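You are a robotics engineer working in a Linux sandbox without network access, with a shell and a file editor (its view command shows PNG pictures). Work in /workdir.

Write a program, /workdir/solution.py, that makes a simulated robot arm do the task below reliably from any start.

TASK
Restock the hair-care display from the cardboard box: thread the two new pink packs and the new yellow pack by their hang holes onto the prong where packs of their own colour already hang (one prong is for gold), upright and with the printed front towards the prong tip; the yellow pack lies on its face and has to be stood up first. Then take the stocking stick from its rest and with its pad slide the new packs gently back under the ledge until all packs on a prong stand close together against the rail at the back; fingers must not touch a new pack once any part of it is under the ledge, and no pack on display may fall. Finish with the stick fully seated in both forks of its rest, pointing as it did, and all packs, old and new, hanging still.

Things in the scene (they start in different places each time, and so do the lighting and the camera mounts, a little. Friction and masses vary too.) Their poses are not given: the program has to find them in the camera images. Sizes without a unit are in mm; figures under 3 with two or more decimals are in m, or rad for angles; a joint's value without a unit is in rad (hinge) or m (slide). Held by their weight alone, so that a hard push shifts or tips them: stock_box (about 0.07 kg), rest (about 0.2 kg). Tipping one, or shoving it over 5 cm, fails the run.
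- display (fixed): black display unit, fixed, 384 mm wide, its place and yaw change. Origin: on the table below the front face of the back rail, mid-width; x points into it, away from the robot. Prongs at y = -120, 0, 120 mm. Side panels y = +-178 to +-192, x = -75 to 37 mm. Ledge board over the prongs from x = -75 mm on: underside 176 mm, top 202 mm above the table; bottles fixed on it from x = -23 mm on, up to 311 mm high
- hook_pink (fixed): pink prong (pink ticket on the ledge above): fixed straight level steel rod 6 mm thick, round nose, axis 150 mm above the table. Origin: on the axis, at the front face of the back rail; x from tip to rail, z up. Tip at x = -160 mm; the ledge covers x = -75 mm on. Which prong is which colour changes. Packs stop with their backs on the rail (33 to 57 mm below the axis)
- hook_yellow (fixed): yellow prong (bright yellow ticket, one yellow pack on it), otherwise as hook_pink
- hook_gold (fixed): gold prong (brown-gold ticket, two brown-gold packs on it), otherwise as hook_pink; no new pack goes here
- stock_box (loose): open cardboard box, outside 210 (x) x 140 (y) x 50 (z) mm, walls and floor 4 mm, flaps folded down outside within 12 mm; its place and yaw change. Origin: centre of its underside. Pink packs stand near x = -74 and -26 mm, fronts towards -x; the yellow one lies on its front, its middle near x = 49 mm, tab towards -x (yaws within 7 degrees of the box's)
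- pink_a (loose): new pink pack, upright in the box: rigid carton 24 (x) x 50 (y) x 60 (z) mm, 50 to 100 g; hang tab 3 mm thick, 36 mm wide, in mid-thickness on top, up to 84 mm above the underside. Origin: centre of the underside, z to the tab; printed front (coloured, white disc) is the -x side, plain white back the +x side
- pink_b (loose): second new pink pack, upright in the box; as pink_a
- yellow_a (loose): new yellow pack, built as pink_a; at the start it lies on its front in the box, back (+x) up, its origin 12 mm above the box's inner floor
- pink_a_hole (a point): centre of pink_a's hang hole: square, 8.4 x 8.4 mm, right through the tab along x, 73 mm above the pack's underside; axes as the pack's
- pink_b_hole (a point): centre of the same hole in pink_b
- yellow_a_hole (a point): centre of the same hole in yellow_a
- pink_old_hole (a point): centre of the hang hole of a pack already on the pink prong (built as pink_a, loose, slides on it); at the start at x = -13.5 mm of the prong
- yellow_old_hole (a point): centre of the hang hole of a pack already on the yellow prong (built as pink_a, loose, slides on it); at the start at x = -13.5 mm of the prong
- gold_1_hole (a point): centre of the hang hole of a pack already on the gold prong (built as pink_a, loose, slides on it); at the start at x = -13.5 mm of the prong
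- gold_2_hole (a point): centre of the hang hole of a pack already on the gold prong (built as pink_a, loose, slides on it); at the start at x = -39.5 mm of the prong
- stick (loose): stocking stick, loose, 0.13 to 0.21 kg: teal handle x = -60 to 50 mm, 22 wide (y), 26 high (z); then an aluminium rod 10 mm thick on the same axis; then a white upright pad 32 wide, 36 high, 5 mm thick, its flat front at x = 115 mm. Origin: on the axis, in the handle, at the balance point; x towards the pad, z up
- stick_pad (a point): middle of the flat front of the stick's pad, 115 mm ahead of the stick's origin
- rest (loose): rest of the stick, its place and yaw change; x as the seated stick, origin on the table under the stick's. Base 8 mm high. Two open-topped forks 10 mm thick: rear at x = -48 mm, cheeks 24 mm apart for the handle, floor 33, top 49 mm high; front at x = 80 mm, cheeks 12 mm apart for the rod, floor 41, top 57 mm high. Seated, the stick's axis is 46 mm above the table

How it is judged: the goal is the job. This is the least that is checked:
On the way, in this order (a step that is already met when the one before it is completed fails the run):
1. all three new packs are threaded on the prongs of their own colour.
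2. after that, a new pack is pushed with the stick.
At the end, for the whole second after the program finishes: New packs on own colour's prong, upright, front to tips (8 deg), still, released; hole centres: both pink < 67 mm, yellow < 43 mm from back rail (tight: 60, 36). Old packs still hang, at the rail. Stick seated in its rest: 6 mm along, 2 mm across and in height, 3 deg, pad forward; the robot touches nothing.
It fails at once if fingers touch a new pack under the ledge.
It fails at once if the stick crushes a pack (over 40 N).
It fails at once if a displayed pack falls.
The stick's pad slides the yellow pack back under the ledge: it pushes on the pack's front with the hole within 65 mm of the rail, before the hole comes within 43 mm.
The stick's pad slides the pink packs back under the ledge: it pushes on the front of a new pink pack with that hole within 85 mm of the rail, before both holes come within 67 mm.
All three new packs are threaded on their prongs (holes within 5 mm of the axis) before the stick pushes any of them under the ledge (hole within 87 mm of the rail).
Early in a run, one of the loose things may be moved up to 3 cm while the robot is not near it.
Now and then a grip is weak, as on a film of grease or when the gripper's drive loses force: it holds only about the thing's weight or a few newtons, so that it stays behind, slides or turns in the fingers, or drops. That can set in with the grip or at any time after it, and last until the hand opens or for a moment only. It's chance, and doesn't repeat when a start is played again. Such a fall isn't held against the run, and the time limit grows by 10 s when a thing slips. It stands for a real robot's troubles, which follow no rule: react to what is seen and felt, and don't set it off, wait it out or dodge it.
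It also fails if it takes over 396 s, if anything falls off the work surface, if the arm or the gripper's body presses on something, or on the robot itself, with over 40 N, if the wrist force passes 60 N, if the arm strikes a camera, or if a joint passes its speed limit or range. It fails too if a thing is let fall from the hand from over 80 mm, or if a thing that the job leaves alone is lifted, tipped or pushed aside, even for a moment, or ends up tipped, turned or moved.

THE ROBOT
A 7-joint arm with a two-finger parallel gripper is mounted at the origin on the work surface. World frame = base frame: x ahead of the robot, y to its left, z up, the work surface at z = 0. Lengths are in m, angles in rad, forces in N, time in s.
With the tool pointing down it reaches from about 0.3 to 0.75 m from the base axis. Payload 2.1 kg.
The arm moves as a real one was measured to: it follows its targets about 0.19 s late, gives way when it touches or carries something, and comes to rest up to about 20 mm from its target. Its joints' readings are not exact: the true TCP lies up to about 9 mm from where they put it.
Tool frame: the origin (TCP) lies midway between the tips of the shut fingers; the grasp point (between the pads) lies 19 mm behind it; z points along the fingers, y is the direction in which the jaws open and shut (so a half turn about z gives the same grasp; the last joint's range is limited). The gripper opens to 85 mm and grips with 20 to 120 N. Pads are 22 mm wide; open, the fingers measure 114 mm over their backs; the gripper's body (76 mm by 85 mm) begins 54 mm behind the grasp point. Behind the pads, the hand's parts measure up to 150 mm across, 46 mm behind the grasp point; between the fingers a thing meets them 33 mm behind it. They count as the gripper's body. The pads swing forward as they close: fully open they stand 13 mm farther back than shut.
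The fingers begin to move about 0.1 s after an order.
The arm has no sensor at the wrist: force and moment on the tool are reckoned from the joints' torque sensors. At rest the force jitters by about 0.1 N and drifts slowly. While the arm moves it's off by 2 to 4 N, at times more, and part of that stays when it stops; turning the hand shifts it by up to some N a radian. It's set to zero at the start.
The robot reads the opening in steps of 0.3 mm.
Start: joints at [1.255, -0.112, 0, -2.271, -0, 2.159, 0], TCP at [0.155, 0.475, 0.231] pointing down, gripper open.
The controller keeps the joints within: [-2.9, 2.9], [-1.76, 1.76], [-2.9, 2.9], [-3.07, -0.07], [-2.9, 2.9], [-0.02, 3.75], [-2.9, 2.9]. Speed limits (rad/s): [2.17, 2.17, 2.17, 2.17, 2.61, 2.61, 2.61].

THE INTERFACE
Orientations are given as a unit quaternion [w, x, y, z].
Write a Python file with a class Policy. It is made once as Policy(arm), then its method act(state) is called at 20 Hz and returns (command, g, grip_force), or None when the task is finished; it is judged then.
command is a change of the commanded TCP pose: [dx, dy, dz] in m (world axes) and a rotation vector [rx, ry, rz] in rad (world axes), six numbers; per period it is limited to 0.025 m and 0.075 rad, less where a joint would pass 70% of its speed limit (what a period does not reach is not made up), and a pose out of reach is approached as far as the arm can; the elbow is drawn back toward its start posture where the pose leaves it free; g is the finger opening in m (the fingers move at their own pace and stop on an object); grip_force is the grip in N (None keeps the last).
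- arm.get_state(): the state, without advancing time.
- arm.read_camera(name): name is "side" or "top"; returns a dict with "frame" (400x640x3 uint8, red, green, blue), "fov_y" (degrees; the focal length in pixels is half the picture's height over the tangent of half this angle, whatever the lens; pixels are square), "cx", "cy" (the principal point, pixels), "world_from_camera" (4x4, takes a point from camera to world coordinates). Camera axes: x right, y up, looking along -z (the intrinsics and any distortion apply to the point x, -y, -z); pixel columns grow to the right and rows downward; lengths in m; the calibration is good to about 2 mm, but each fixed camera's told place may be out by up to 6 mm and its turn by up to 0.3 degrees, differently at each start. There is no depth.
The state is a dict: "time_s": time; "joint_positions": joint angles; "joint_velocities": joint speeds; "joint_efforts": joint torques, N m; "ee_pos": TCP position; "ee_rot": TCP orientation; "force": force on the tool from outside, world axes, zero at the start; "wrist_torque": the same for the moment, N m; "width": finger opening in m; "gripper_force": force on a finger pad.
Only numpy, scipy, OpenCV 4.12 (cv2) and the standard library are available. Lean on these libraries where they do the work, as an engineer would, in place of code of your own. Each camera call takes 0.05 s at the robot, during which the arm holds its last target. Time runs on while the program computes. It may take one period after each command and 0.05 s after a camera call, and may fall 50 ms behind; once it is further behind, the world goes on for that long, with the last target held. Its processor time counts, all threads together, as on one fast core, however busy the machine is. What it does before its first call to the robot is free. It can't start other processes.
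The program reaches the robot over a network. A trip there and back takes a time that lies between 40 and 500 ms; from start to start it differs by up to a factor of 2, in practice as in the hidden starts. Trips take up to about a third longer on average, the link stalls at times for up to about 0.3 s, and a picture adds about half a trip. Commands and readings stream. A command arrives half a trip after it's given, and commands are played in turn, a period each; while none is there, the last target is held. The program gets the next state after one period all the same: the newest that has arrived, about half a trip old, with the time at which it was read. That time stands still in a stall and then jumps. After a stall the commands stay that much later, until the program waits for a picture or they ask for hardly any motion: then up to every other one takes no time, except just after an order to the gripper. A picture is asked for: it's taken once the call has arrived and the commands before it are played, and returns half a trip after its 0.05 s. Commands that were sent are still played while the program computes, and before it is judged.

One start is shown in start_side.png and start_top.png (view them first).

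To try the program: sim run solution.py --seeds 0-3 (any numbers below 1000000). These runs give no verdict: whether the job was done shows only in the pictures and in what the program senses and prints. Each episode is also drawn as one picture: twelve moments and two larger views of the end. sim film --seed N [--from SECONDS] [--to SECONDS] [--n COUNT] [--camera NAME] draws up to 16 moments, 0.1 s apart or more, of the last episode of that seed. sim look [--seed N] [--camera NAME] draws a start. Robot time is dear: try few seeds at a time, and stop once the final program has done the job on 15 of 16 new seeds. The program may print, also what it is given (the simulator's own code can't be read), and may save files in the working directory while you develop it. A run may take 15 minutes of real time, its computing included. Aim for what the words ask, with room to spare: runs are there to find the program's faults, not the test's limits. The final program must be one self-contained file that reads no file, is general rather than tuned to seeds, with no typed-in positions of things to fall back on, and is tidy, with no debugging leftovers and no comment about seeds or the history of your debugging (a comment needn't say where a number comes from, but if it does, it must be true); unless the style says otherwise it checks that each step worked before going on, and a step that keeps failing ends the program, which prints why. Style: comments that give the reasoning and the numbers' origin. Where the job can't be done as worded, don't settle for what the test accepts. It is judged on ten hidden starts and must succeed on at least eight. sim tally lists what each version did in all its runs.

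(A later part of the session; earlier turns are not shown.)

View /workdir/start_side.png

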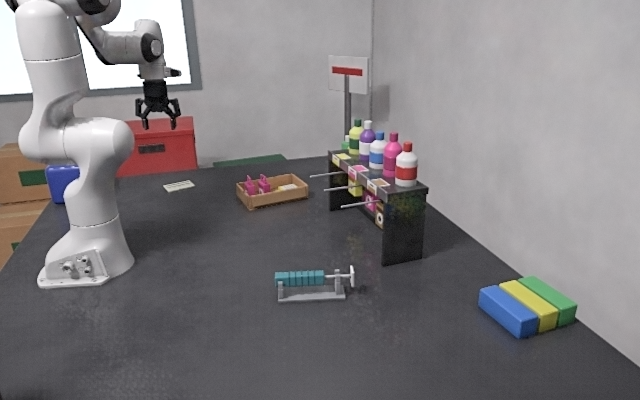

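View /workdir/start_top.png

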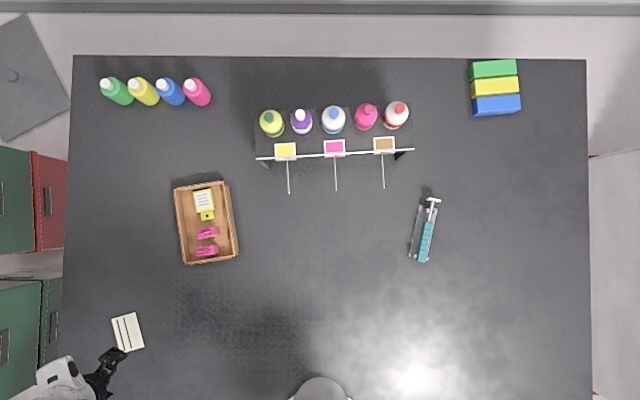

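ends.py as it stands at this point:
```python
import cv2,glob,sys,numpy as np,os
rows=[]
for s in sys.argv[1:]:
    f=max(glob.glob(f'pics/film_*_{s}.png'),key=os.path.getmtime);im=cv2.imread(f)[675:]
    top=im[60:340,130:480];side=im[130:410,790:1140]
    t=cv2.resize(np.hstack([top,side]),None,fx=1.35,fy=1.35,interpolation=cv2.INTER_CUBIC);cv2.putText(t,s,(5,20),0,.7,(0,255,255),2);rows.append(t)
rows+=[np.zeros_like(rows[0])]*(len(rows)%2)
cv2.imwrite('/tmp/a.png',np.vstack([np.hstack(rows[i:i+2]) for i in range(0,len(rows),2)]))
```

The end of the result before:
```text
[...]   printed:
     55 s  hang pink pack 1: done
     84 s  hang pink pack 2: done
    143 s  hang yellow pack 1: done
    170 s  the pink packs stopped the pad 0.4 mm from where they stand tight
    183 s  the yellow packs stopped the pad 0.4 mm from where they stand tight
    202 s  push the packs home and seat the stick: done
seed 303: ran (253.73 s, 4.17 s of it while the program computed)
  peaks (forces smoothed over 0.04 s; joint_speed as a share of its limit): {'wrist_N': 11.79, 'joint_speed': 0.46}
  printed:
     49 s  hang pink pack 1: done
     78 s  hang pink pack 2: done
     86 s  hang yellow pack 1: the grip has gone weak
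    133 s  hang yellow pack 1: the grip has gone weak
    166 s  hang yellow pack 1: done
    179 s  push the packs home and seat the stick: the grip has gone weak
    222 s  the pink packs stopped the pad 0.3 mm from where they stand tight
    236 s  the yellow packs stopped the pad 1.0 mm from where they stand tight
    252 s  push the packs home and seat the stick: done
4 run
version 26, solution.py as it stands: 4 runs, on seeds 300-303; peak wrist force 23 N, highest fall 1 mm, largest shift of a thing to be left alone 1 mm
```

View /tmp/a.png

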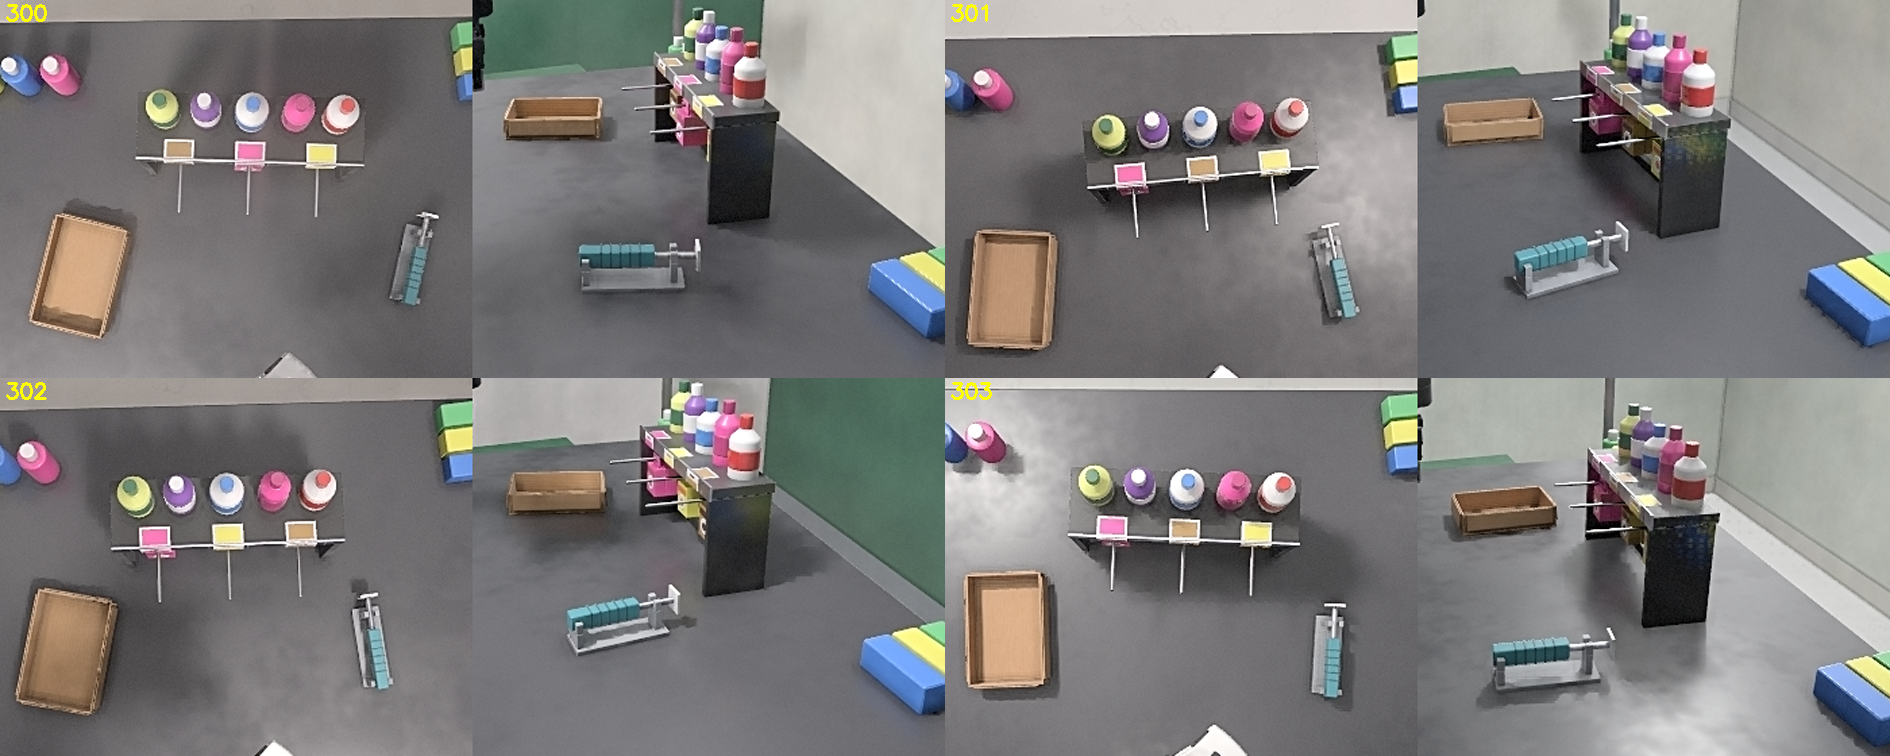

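```bash
cd /workdir && sim run solution.py --seeds 304-307 | tee data/final_2.txt | grep -v "by touch: done\|table: done\|drawn"; python3 ends.py 304 305 306 307; sim tally | tail -1
```

View /tmp/a.png

```text
seed 304: ran (203.17 s, 1.23 s of it while the program computed)
  peaks (forces smoothed over 0.04 s; joint_speed as a share of its limit): {'wrist_N': 9.85, 'joint_speed': 0.49}
  printed:
     51 s  hang pink pack 1: done
     82 s  hang pink pack 2: done
    142 s  hang yellow pack 1: done
    171 s  the yellow packs stopped the pad 1.0 mm from where they stand tight
    183 s  the pink packs stopped the pad 1.3 mm from where they stand tight
    202 s  push the packs home and seat the stick: done
seed 305: ran (208.74 s, 0.92 s of it while the program computed)
  peaks (forces smoothed over 0.04 s; joint_speed as a share of its limit): {'wrist_N': 12.04, 'joint_speed': 0.49}
  printed:
     54 s  hang pink pack 1: done
     87 s  hang pink pack 2: done
    147 s  hang yellow pack 1: done
    176 s  the pink packs stopped the pad 0.7 mm from where they stand tight
    188 s  the yellow packs stopped the pad 0.5 mm from where they stand tight
    207 s  push the packs home and seat the stick: done
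seed 306: ran (219.7 s, 1.39 s of it while the program computed)
  peaks (forces smoothed over 0.04 s; joint_speed as a share of its limit): {'wrist_N': 10.53, 'joint_speed': 0.48}
  printed:
     50 s  hang pink pack 1: done
     80 s  hang pink pack 2: done
    118 s  hang yellow pack 1: the grip has gone weak
    154 s  hang yellow pack 1: done
    187 s  the yellow packs stopped the pad 3.4 mm from where they stand tight
    200 s  the pink packs stopped the pad 4.0 mm from where they stand tight
    218 s  push the packs home and seat the stick: done
seed 307: ran (199.9 s, 1.31 s of it while the program computed)
  peaks (forces smoothed over 0.04 s; joint_speed as a share of its limit): {'wrist_N': 11.62, 'joint_speed': 0.49}
  printed:
     50 s  hang pink pack 1: done
     80 s  hang pink pack 2: done
    136 s  hang yellow pack 1: done
    167 s  the yellow packs stopped the pad 1.0 mm from where they stand tight
    180 s  the pink packs stopped the pad 1.1 mm from where they stand tight
    198 s  push the packs home and seat the stick: done
4 run
version 26, solution.py as it stands: 8 runs, on seeds 300-307; peak wrist force 23 N, highest fall 1 mm, largest shift of a thing to be left alone 1 mm
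```

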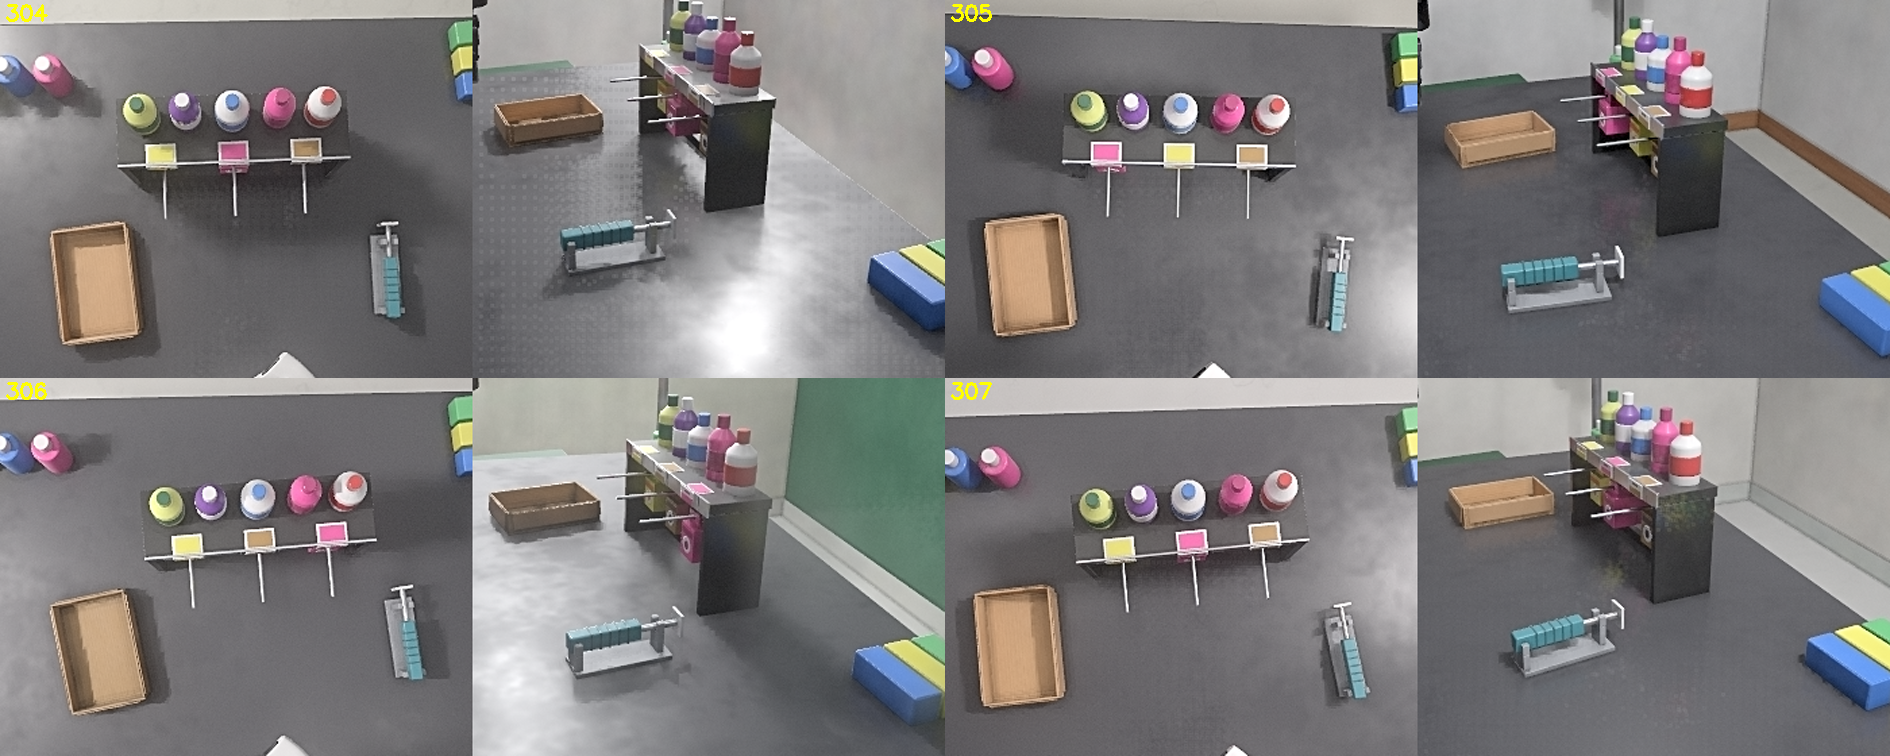

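```bash
cd /workdir && sim run solution.py --seeds 308-311 | tee data/final_3.txt | grep -v "by touch: done\|table: done\|drawn"; python3 ends.py 308 309 310 311; sim tally | tail -1
```

View /tmp/a.png

```text
seed 308: ran (236.09 s, 1.17 s of it while the program computed)
  peaks (forces smoothed over 0.04 s; joint_speed as a share of its limit): {'wrist_N': 11.79, 'joint_speed': 0.46}
  printed:
     51 s  hang pink pack 1: done
     60 s  hang pink pack 2: the grip has gone weak
     75 s  hang pink pack 2: the grip has gone weak
    112 s  hang pink pack 2: done
    172 s  hang yellow pack 1: done
    201 s  the pink packs stopped the pad 0.3 mm from where they stand tight
    216 s  the yellow packs stopped the pad 0.1 mm from where they stand tight
    234 s  push the packs home and seat the stick: done
seed 309: ran (199.17 s, 1.38 s of it while the program computed)
  peaks (forces smoothed over 0.04 s; joint_speed as a share of its limit): {'wrist_N': 10.83, 'joint_speed': 0.48}
  printed:
     50 s  hang pink pack 1: done
     80 s  hang pink pack 2: done
    138 s  hang yellow pack 1: done
    166 s  the pink packs stopped the pad 0.1 mm from where they stand tight
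    179 s  the yellow packs stopped the pad 0.4 mm from where they stand tight
    197 s  push the packs home and seat the stick: done
seed 310: ran (194.81 s, 1.18 s of it while the program computed)
  peaks (forces smoothed over 0.04 s; joint_speed as a share of its limit): {'wrist_N': 10.96, 'joint_speed': 0.47}
  printed:
     50 s  hang pink pack 1: done
     80 s  hang pink pack 2: done
    137 s  hang yellow pack 1: done
    166 s  the yellow packs stopped the pad 2.5 mm from where they stand tight
    176 s  the pink packs stopped the pad 2.4 mm from where they stand tight
    193 s  push the packs home and seat the stick: done
seed 311: ran (210.27 s, 1.18 s of it while the program computed)
  peaks (forces smoothed over 0.04 s; joint_speed as a share of its limit): {'wrist_N': 9.57, 'joint_speed': 0.46}
  printed:
     47 s  hang pink pack 1: done
     55 s  hang pink pack 2: the grip has gone weak
     88 s  hang pink pack 2: done
    148 s  hang yellow pack 1: done
    177 s  the pink packs stopped the pad 1.9 mm from where they stand tight
    191 s  the yellow packs stopped the pad 2.0 mm from where they stand tight
    209 s  push the packs home and seat the stick: done
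4 run
version 26, solution.py as it stands: 12 runs, on seeds 300-311; peak wrist force 23 N, highest fall 1 mm, largest shift of a thing to be left alone 1 mm
```

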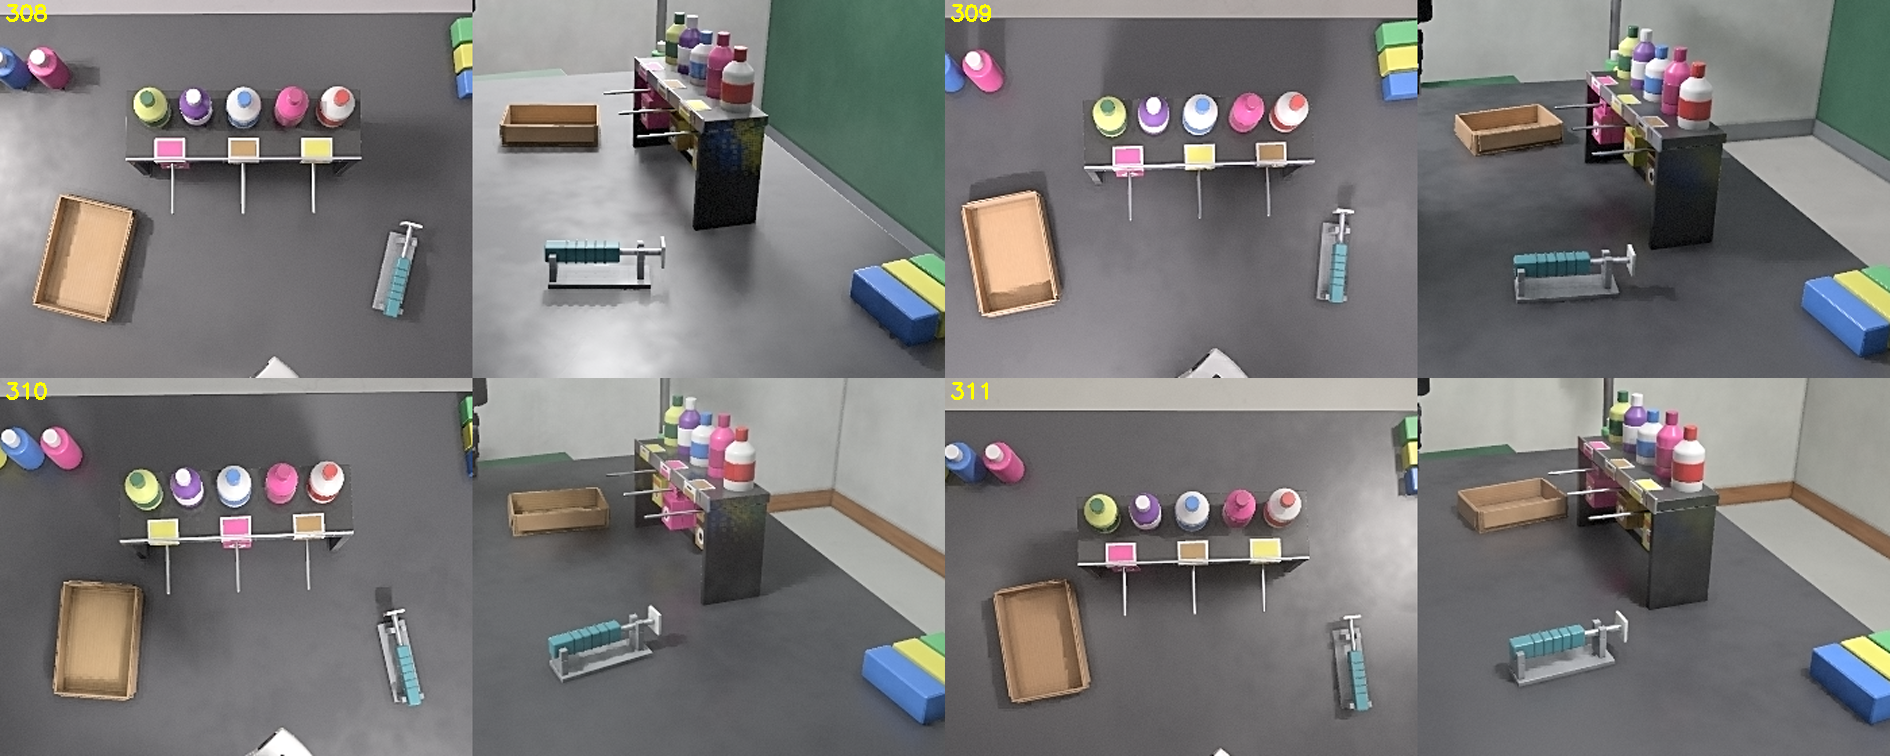

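```bash
cd /workdir && sim run solution.py --seeds 312-315 | tee data/final_4.txt | grep -v "by touch: done\|table: done\|drawn"; python3 ends.py 312 313 314 315; sim tally; cat data/final_[1-4].txt | grep -c "gone weak"; md5sum solution.py
```

View /tmp/a.png

```text
seed 312: ran (356.31 s, 3.46 s of it while the program computed)
  peaks (forces smoothed over 0.04 s; joint_speed as a share of its limit): {'wrist_N': 19.6, 'joint_speed': 0.48}
  printed:
     49 s  hang pink pack 1: done
     80 s  hang pink pack 2: done
    118 s  hang yellow pack 1: the grip has gone weak
    152 s  hang yellow pack 1: done
    182 s  the pink packs stopped the pad 0.8 mm from where they stand tight
    196 s  the yellow packs stopped the pad 0.5 mm from where they stand tight
    214 s  push the packs home and seat the stick: the stick is not seated in its rest
    240 s  push the packs home and seat the stick: the stick is not seated in its rest
    289 s  push the packs home and seat the stick: the stick does not go into its forks
    295 s  push the packs home and seat the stick: the hand is pressing on something
    328 s  push the packs home and seat the stick: the stick does not go into its forks
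    355 s  push the packs home and seat the stick: the grip has gone weak
    giving up: could not push the packs home and seat the stick in 6 tries
seed 313: ran (210.95 s, 1.0 s of it while the program computed)
  peaks (forces smoothed over 0.04 s; joint_speed as a share of its limit): {'wrist_N': 10.17, 'joint_speed': 0.46}
  printed:
     53 s  hang pink pack 1: done
     85 s  hang pink pack 2: done
    145 s  hang yellow pack 1: done
    174 s  the pink packs stopped the pad 0.1 mm from where they stand tight
    189 s  the yellow packs stopped the pad 0.6 mm from where they stand tight
    209 s  push the packs home and seat the stick: done
seed 314: ran (196.21 s, 0.92 s of it while the program computed)
  peaks (forces smoothed over 0.04 s; joint_speed as a share of its limit): {'wrist_N': 10.87, 'joint_speed': 0.49}
  printed:
     51 s  hang pink pack 1: done
     80 s  hang pink pack 2: done
    138 s  hang yellow pack 1: done
    165 s  the yellow packs stopped the pad 1.6 mm from where they stand tight
    178 s  the pink packs stopped the pad 1.8 mm from where they stand tight
    195 s  push the packs home and seat the stick: done
seed 315: ran (233.8 s, 1.19 s of it while the program computed)
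  peaks (forces smoothed over 0.04 s; joint_speed as a share of its limit): {'wrist_N': 11.18, 'joint_speed': 0.47}
  printed:
     52 s  hang pink pack 1: done
     63 s  hang pink pack 2: the grip has gone weak
     78 s  hang pink pack 2: the grip has gone weak
    114 s  hang pink pack 2: done
    176 s  hang yellow pack 1: done
    203 s  the pink packs stopped the pad 1.0 mm from where they stand tight
    217 s  the yellow packs stopped the pad 1.1 mm from where they stand tight
    232 s  push the packs home and seat the stick: done
4 run
versions 1-14: 28 runs
version 15, dev.py: 1 runs, on seeds 7; peak wrist force 20 N, highest fall 72 mm, largest shift of a thing to be left alone 0 mm
version 16, dev.py: 1 runs, on seeds 7; peak wrist force 11 N, highest fall 77 mm, largest shift of a thing to be left alone 0 mm
version 17, dev.py: 1 runs, on seeds 9; peak wrist force 14 N, highest fall 1 mm, largest shift of a thing to be left alone 0 mm
version 18, dev.py: 1 runs, on seeds 9; peak wrist force 15 N, highest fall 3 mm, largest shift of a thing to be left alone 0 mm
version 19, dev.py: 1 runs, on seeds 10; peak wrist force 60 N, highest fall 0 mm, largest shift of a thing to be left alone 0 mm
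version 20, dev.py: 1 runs, on seeds 10; peak wrist force 18 N, highest fall 1 mm, largest shift of a thing to be left alone 3 mm
version 21, dev.py: 1 runs, on seeds 11; peak wrist force 13 N, highest fall 1 mm, largest shift of a thing to be left alone 0 mm
version 22, solution.py: 12 runs, on seeds 100-111; peak wrist force 12 N, highest fall 7 mm, largest shift of a thing to be left alone 9 mm
version 23, dev.py: 1 runs, on seeds 110; peak wrist force 1 N, highest fall 0 mm, largest shift of a thing to be left alone 0 mm
version 24, screen.py: 30 runs, on seeds 200-229; peak wrist force 0 N, highest fall 0 mm, largest shift of a thing to be left alone 0 mm
version 25, dev.py: 1 runs, on seeds 108; peak wrist force 9 N, highest fall 0 mm, largest shift of a thing to be left alone 1 mm
version 26, solution.py as it stands: 16 runs, on seeds 300-315; peak wrist force 23 N, highest fall 5 mm, largest shift of a thing to be left alone 1 mm
13
59c552bb940730a768c5fc4457b14ec3  solution.py
```

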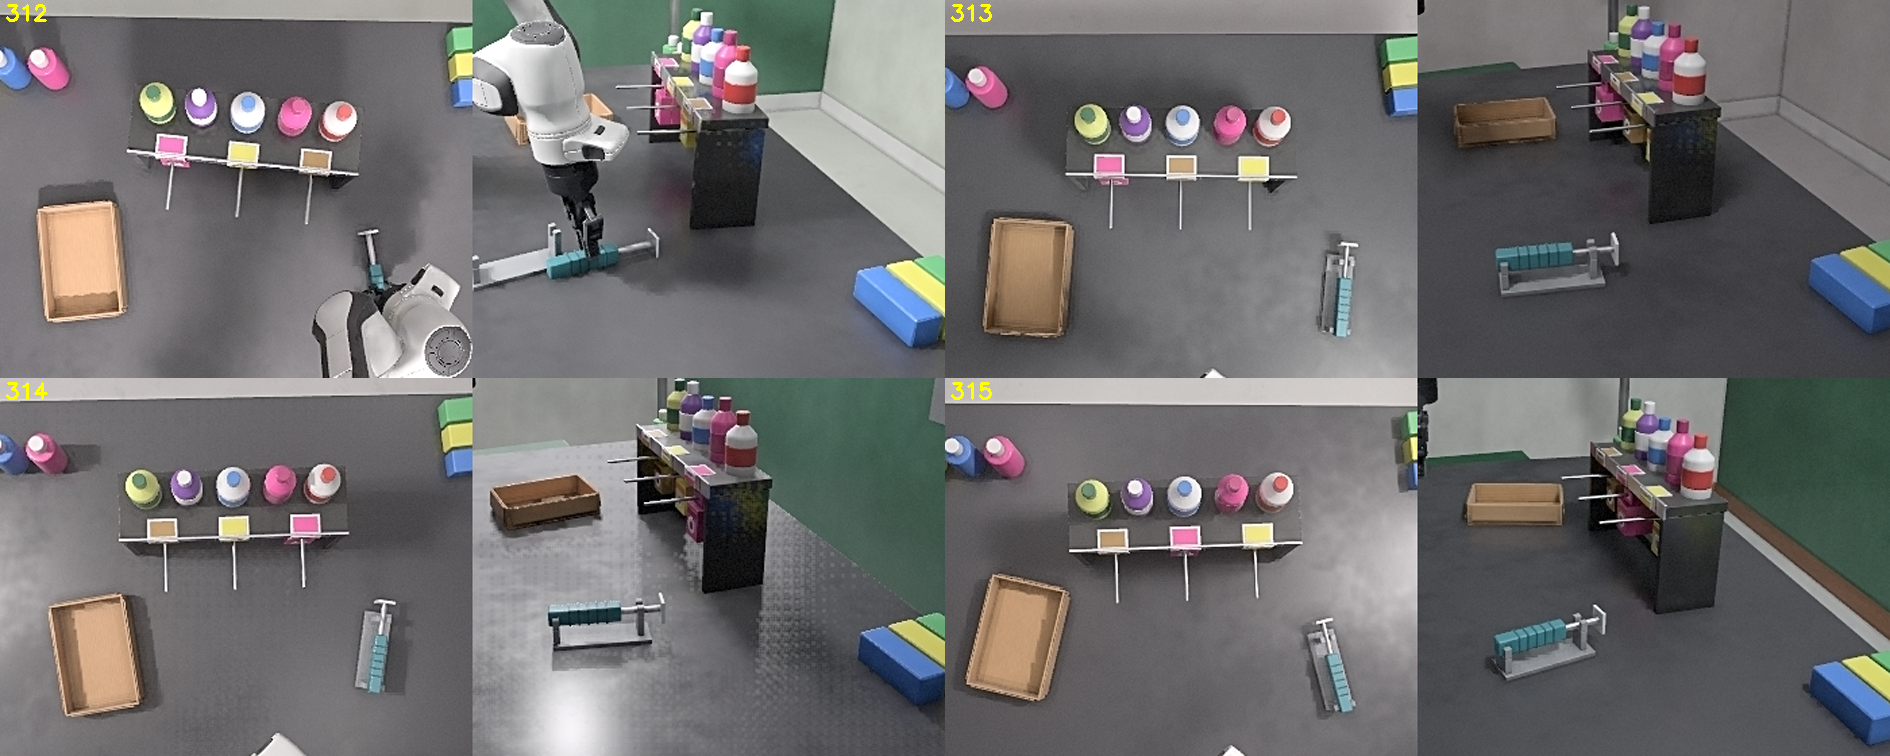

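```bash
cd /workdir && cat > strip.py <<'E'
import cv2,glob,os,sys,subprocess,numpy as np
s,t0,t1,cam=sys.argv[1:5];x0,y0,x1,y1=map(int,sys.argv[5:9]);n=int(sys.argv[9]) if len(sys.argv)>9 else 9
subprocess.run(f'sim film --seed {s} --from {t0} --to {t1} --n {n} --camera {cam}',shell=True)
im=cv2.imread(max(glob.glob(f'pics/part_*_{s}.png'),key=os.path.getmtime));c=3 if n<=9 else 4;w=1200//c;h=w*3//4;k=w/400;T=[]
for i in range(n):
    t=im[i//c*h:(i//c+1)*h,i%c*w:(i%c+1)*w];t=cv2.resize(t[int(y0*k):int(y1*k),int(x0*k):int(x1*k)],(480,480*(y1-y0)//(x1-x0)),interpolation=cv2.INTER_CUBIC)
    cv2.putText(t,'%.1f'%(float(t0)+i*(float(t1)-float(t0))/(n-1)),(5,20),0,.7,(0,255,255),2);T.append(t)
cv2.imwrite(sys.argv[10] if len(sys.argv)>10 else '/tmp/a.png',np.vstack([np.hstack(T[i:i+c]) for i in range(0,n,c)]))
E
python3 strip.py 312 202 214 side 150 160 270 250 9 /tmp/a.png; python3 strip.py 312 160 304 side 130 160 270 250 9 /tmp/b.png
```

View /tmp/a.png

View /tmp/b.png

```text
picture: /workdir/pics/part_11_312.png
picture: /workdir/pics/part_12_312.png
```

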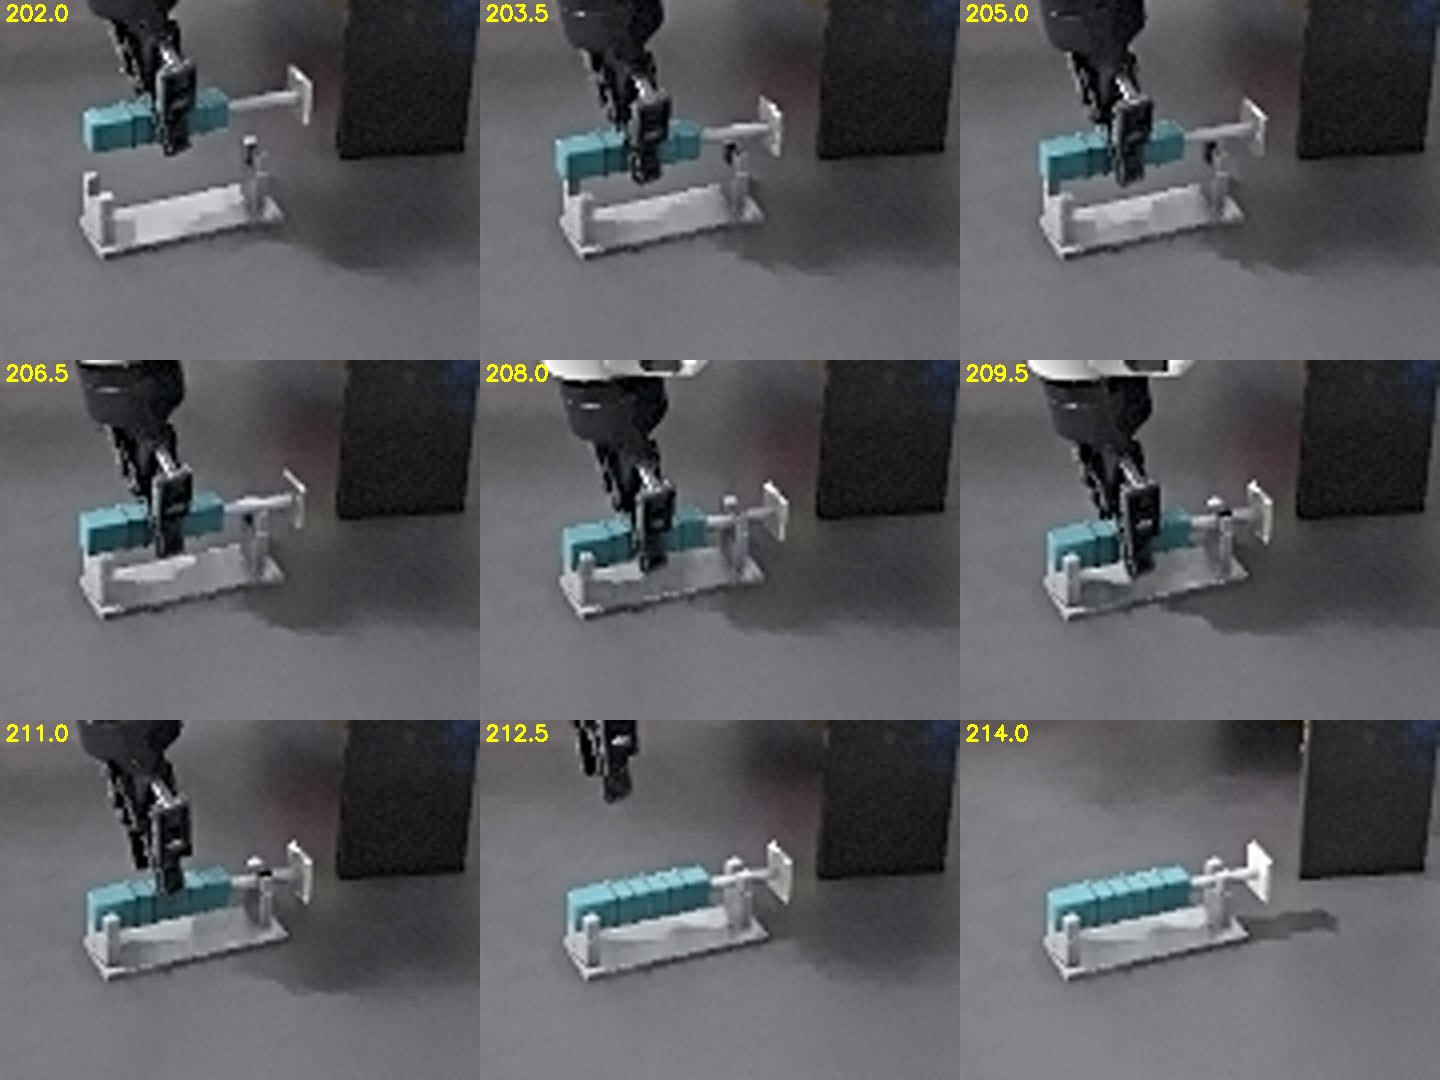

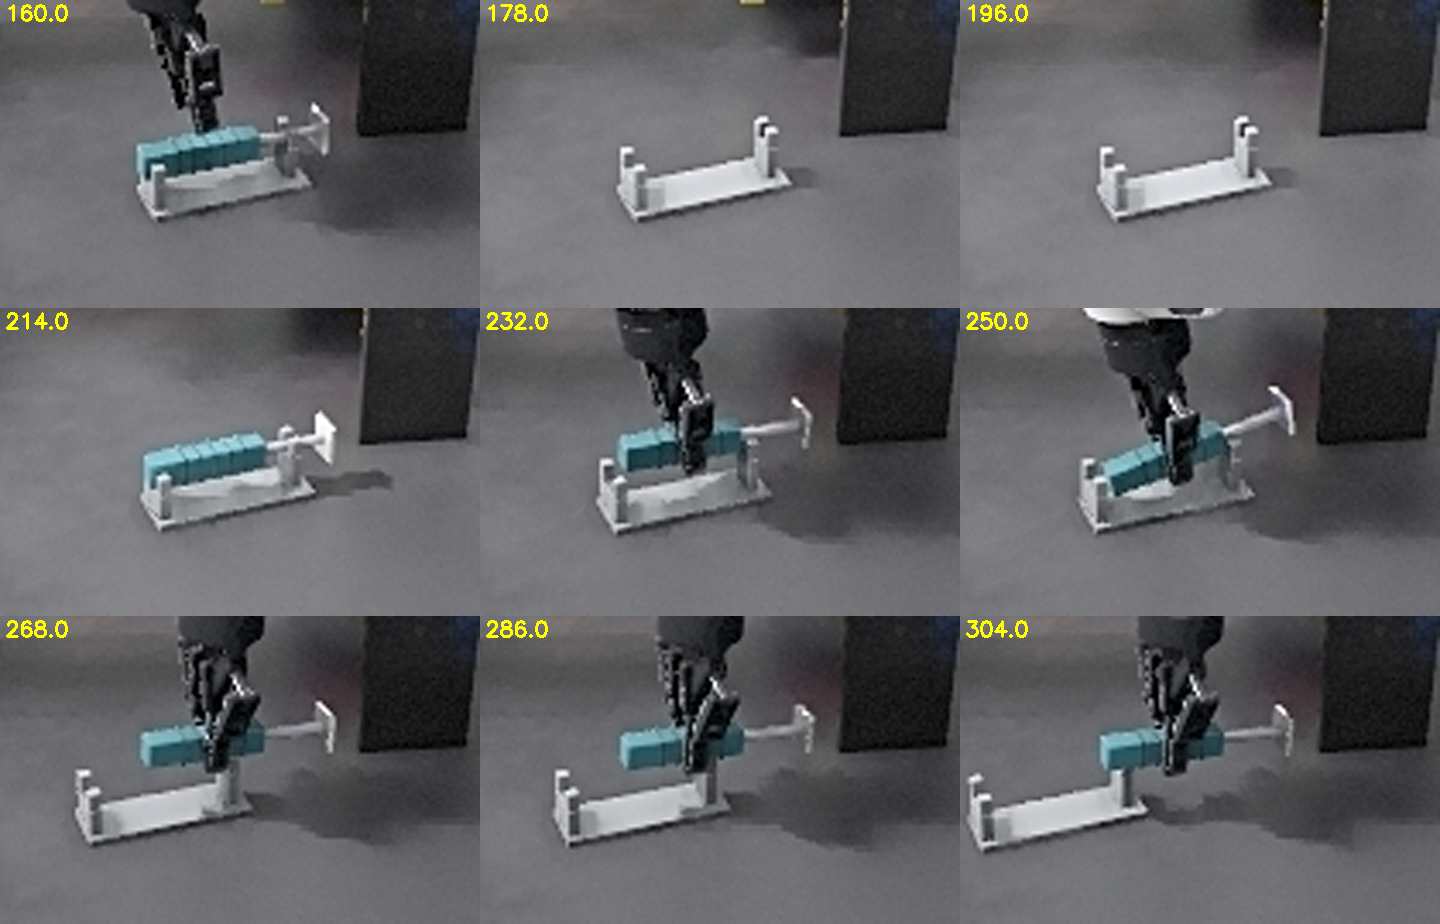

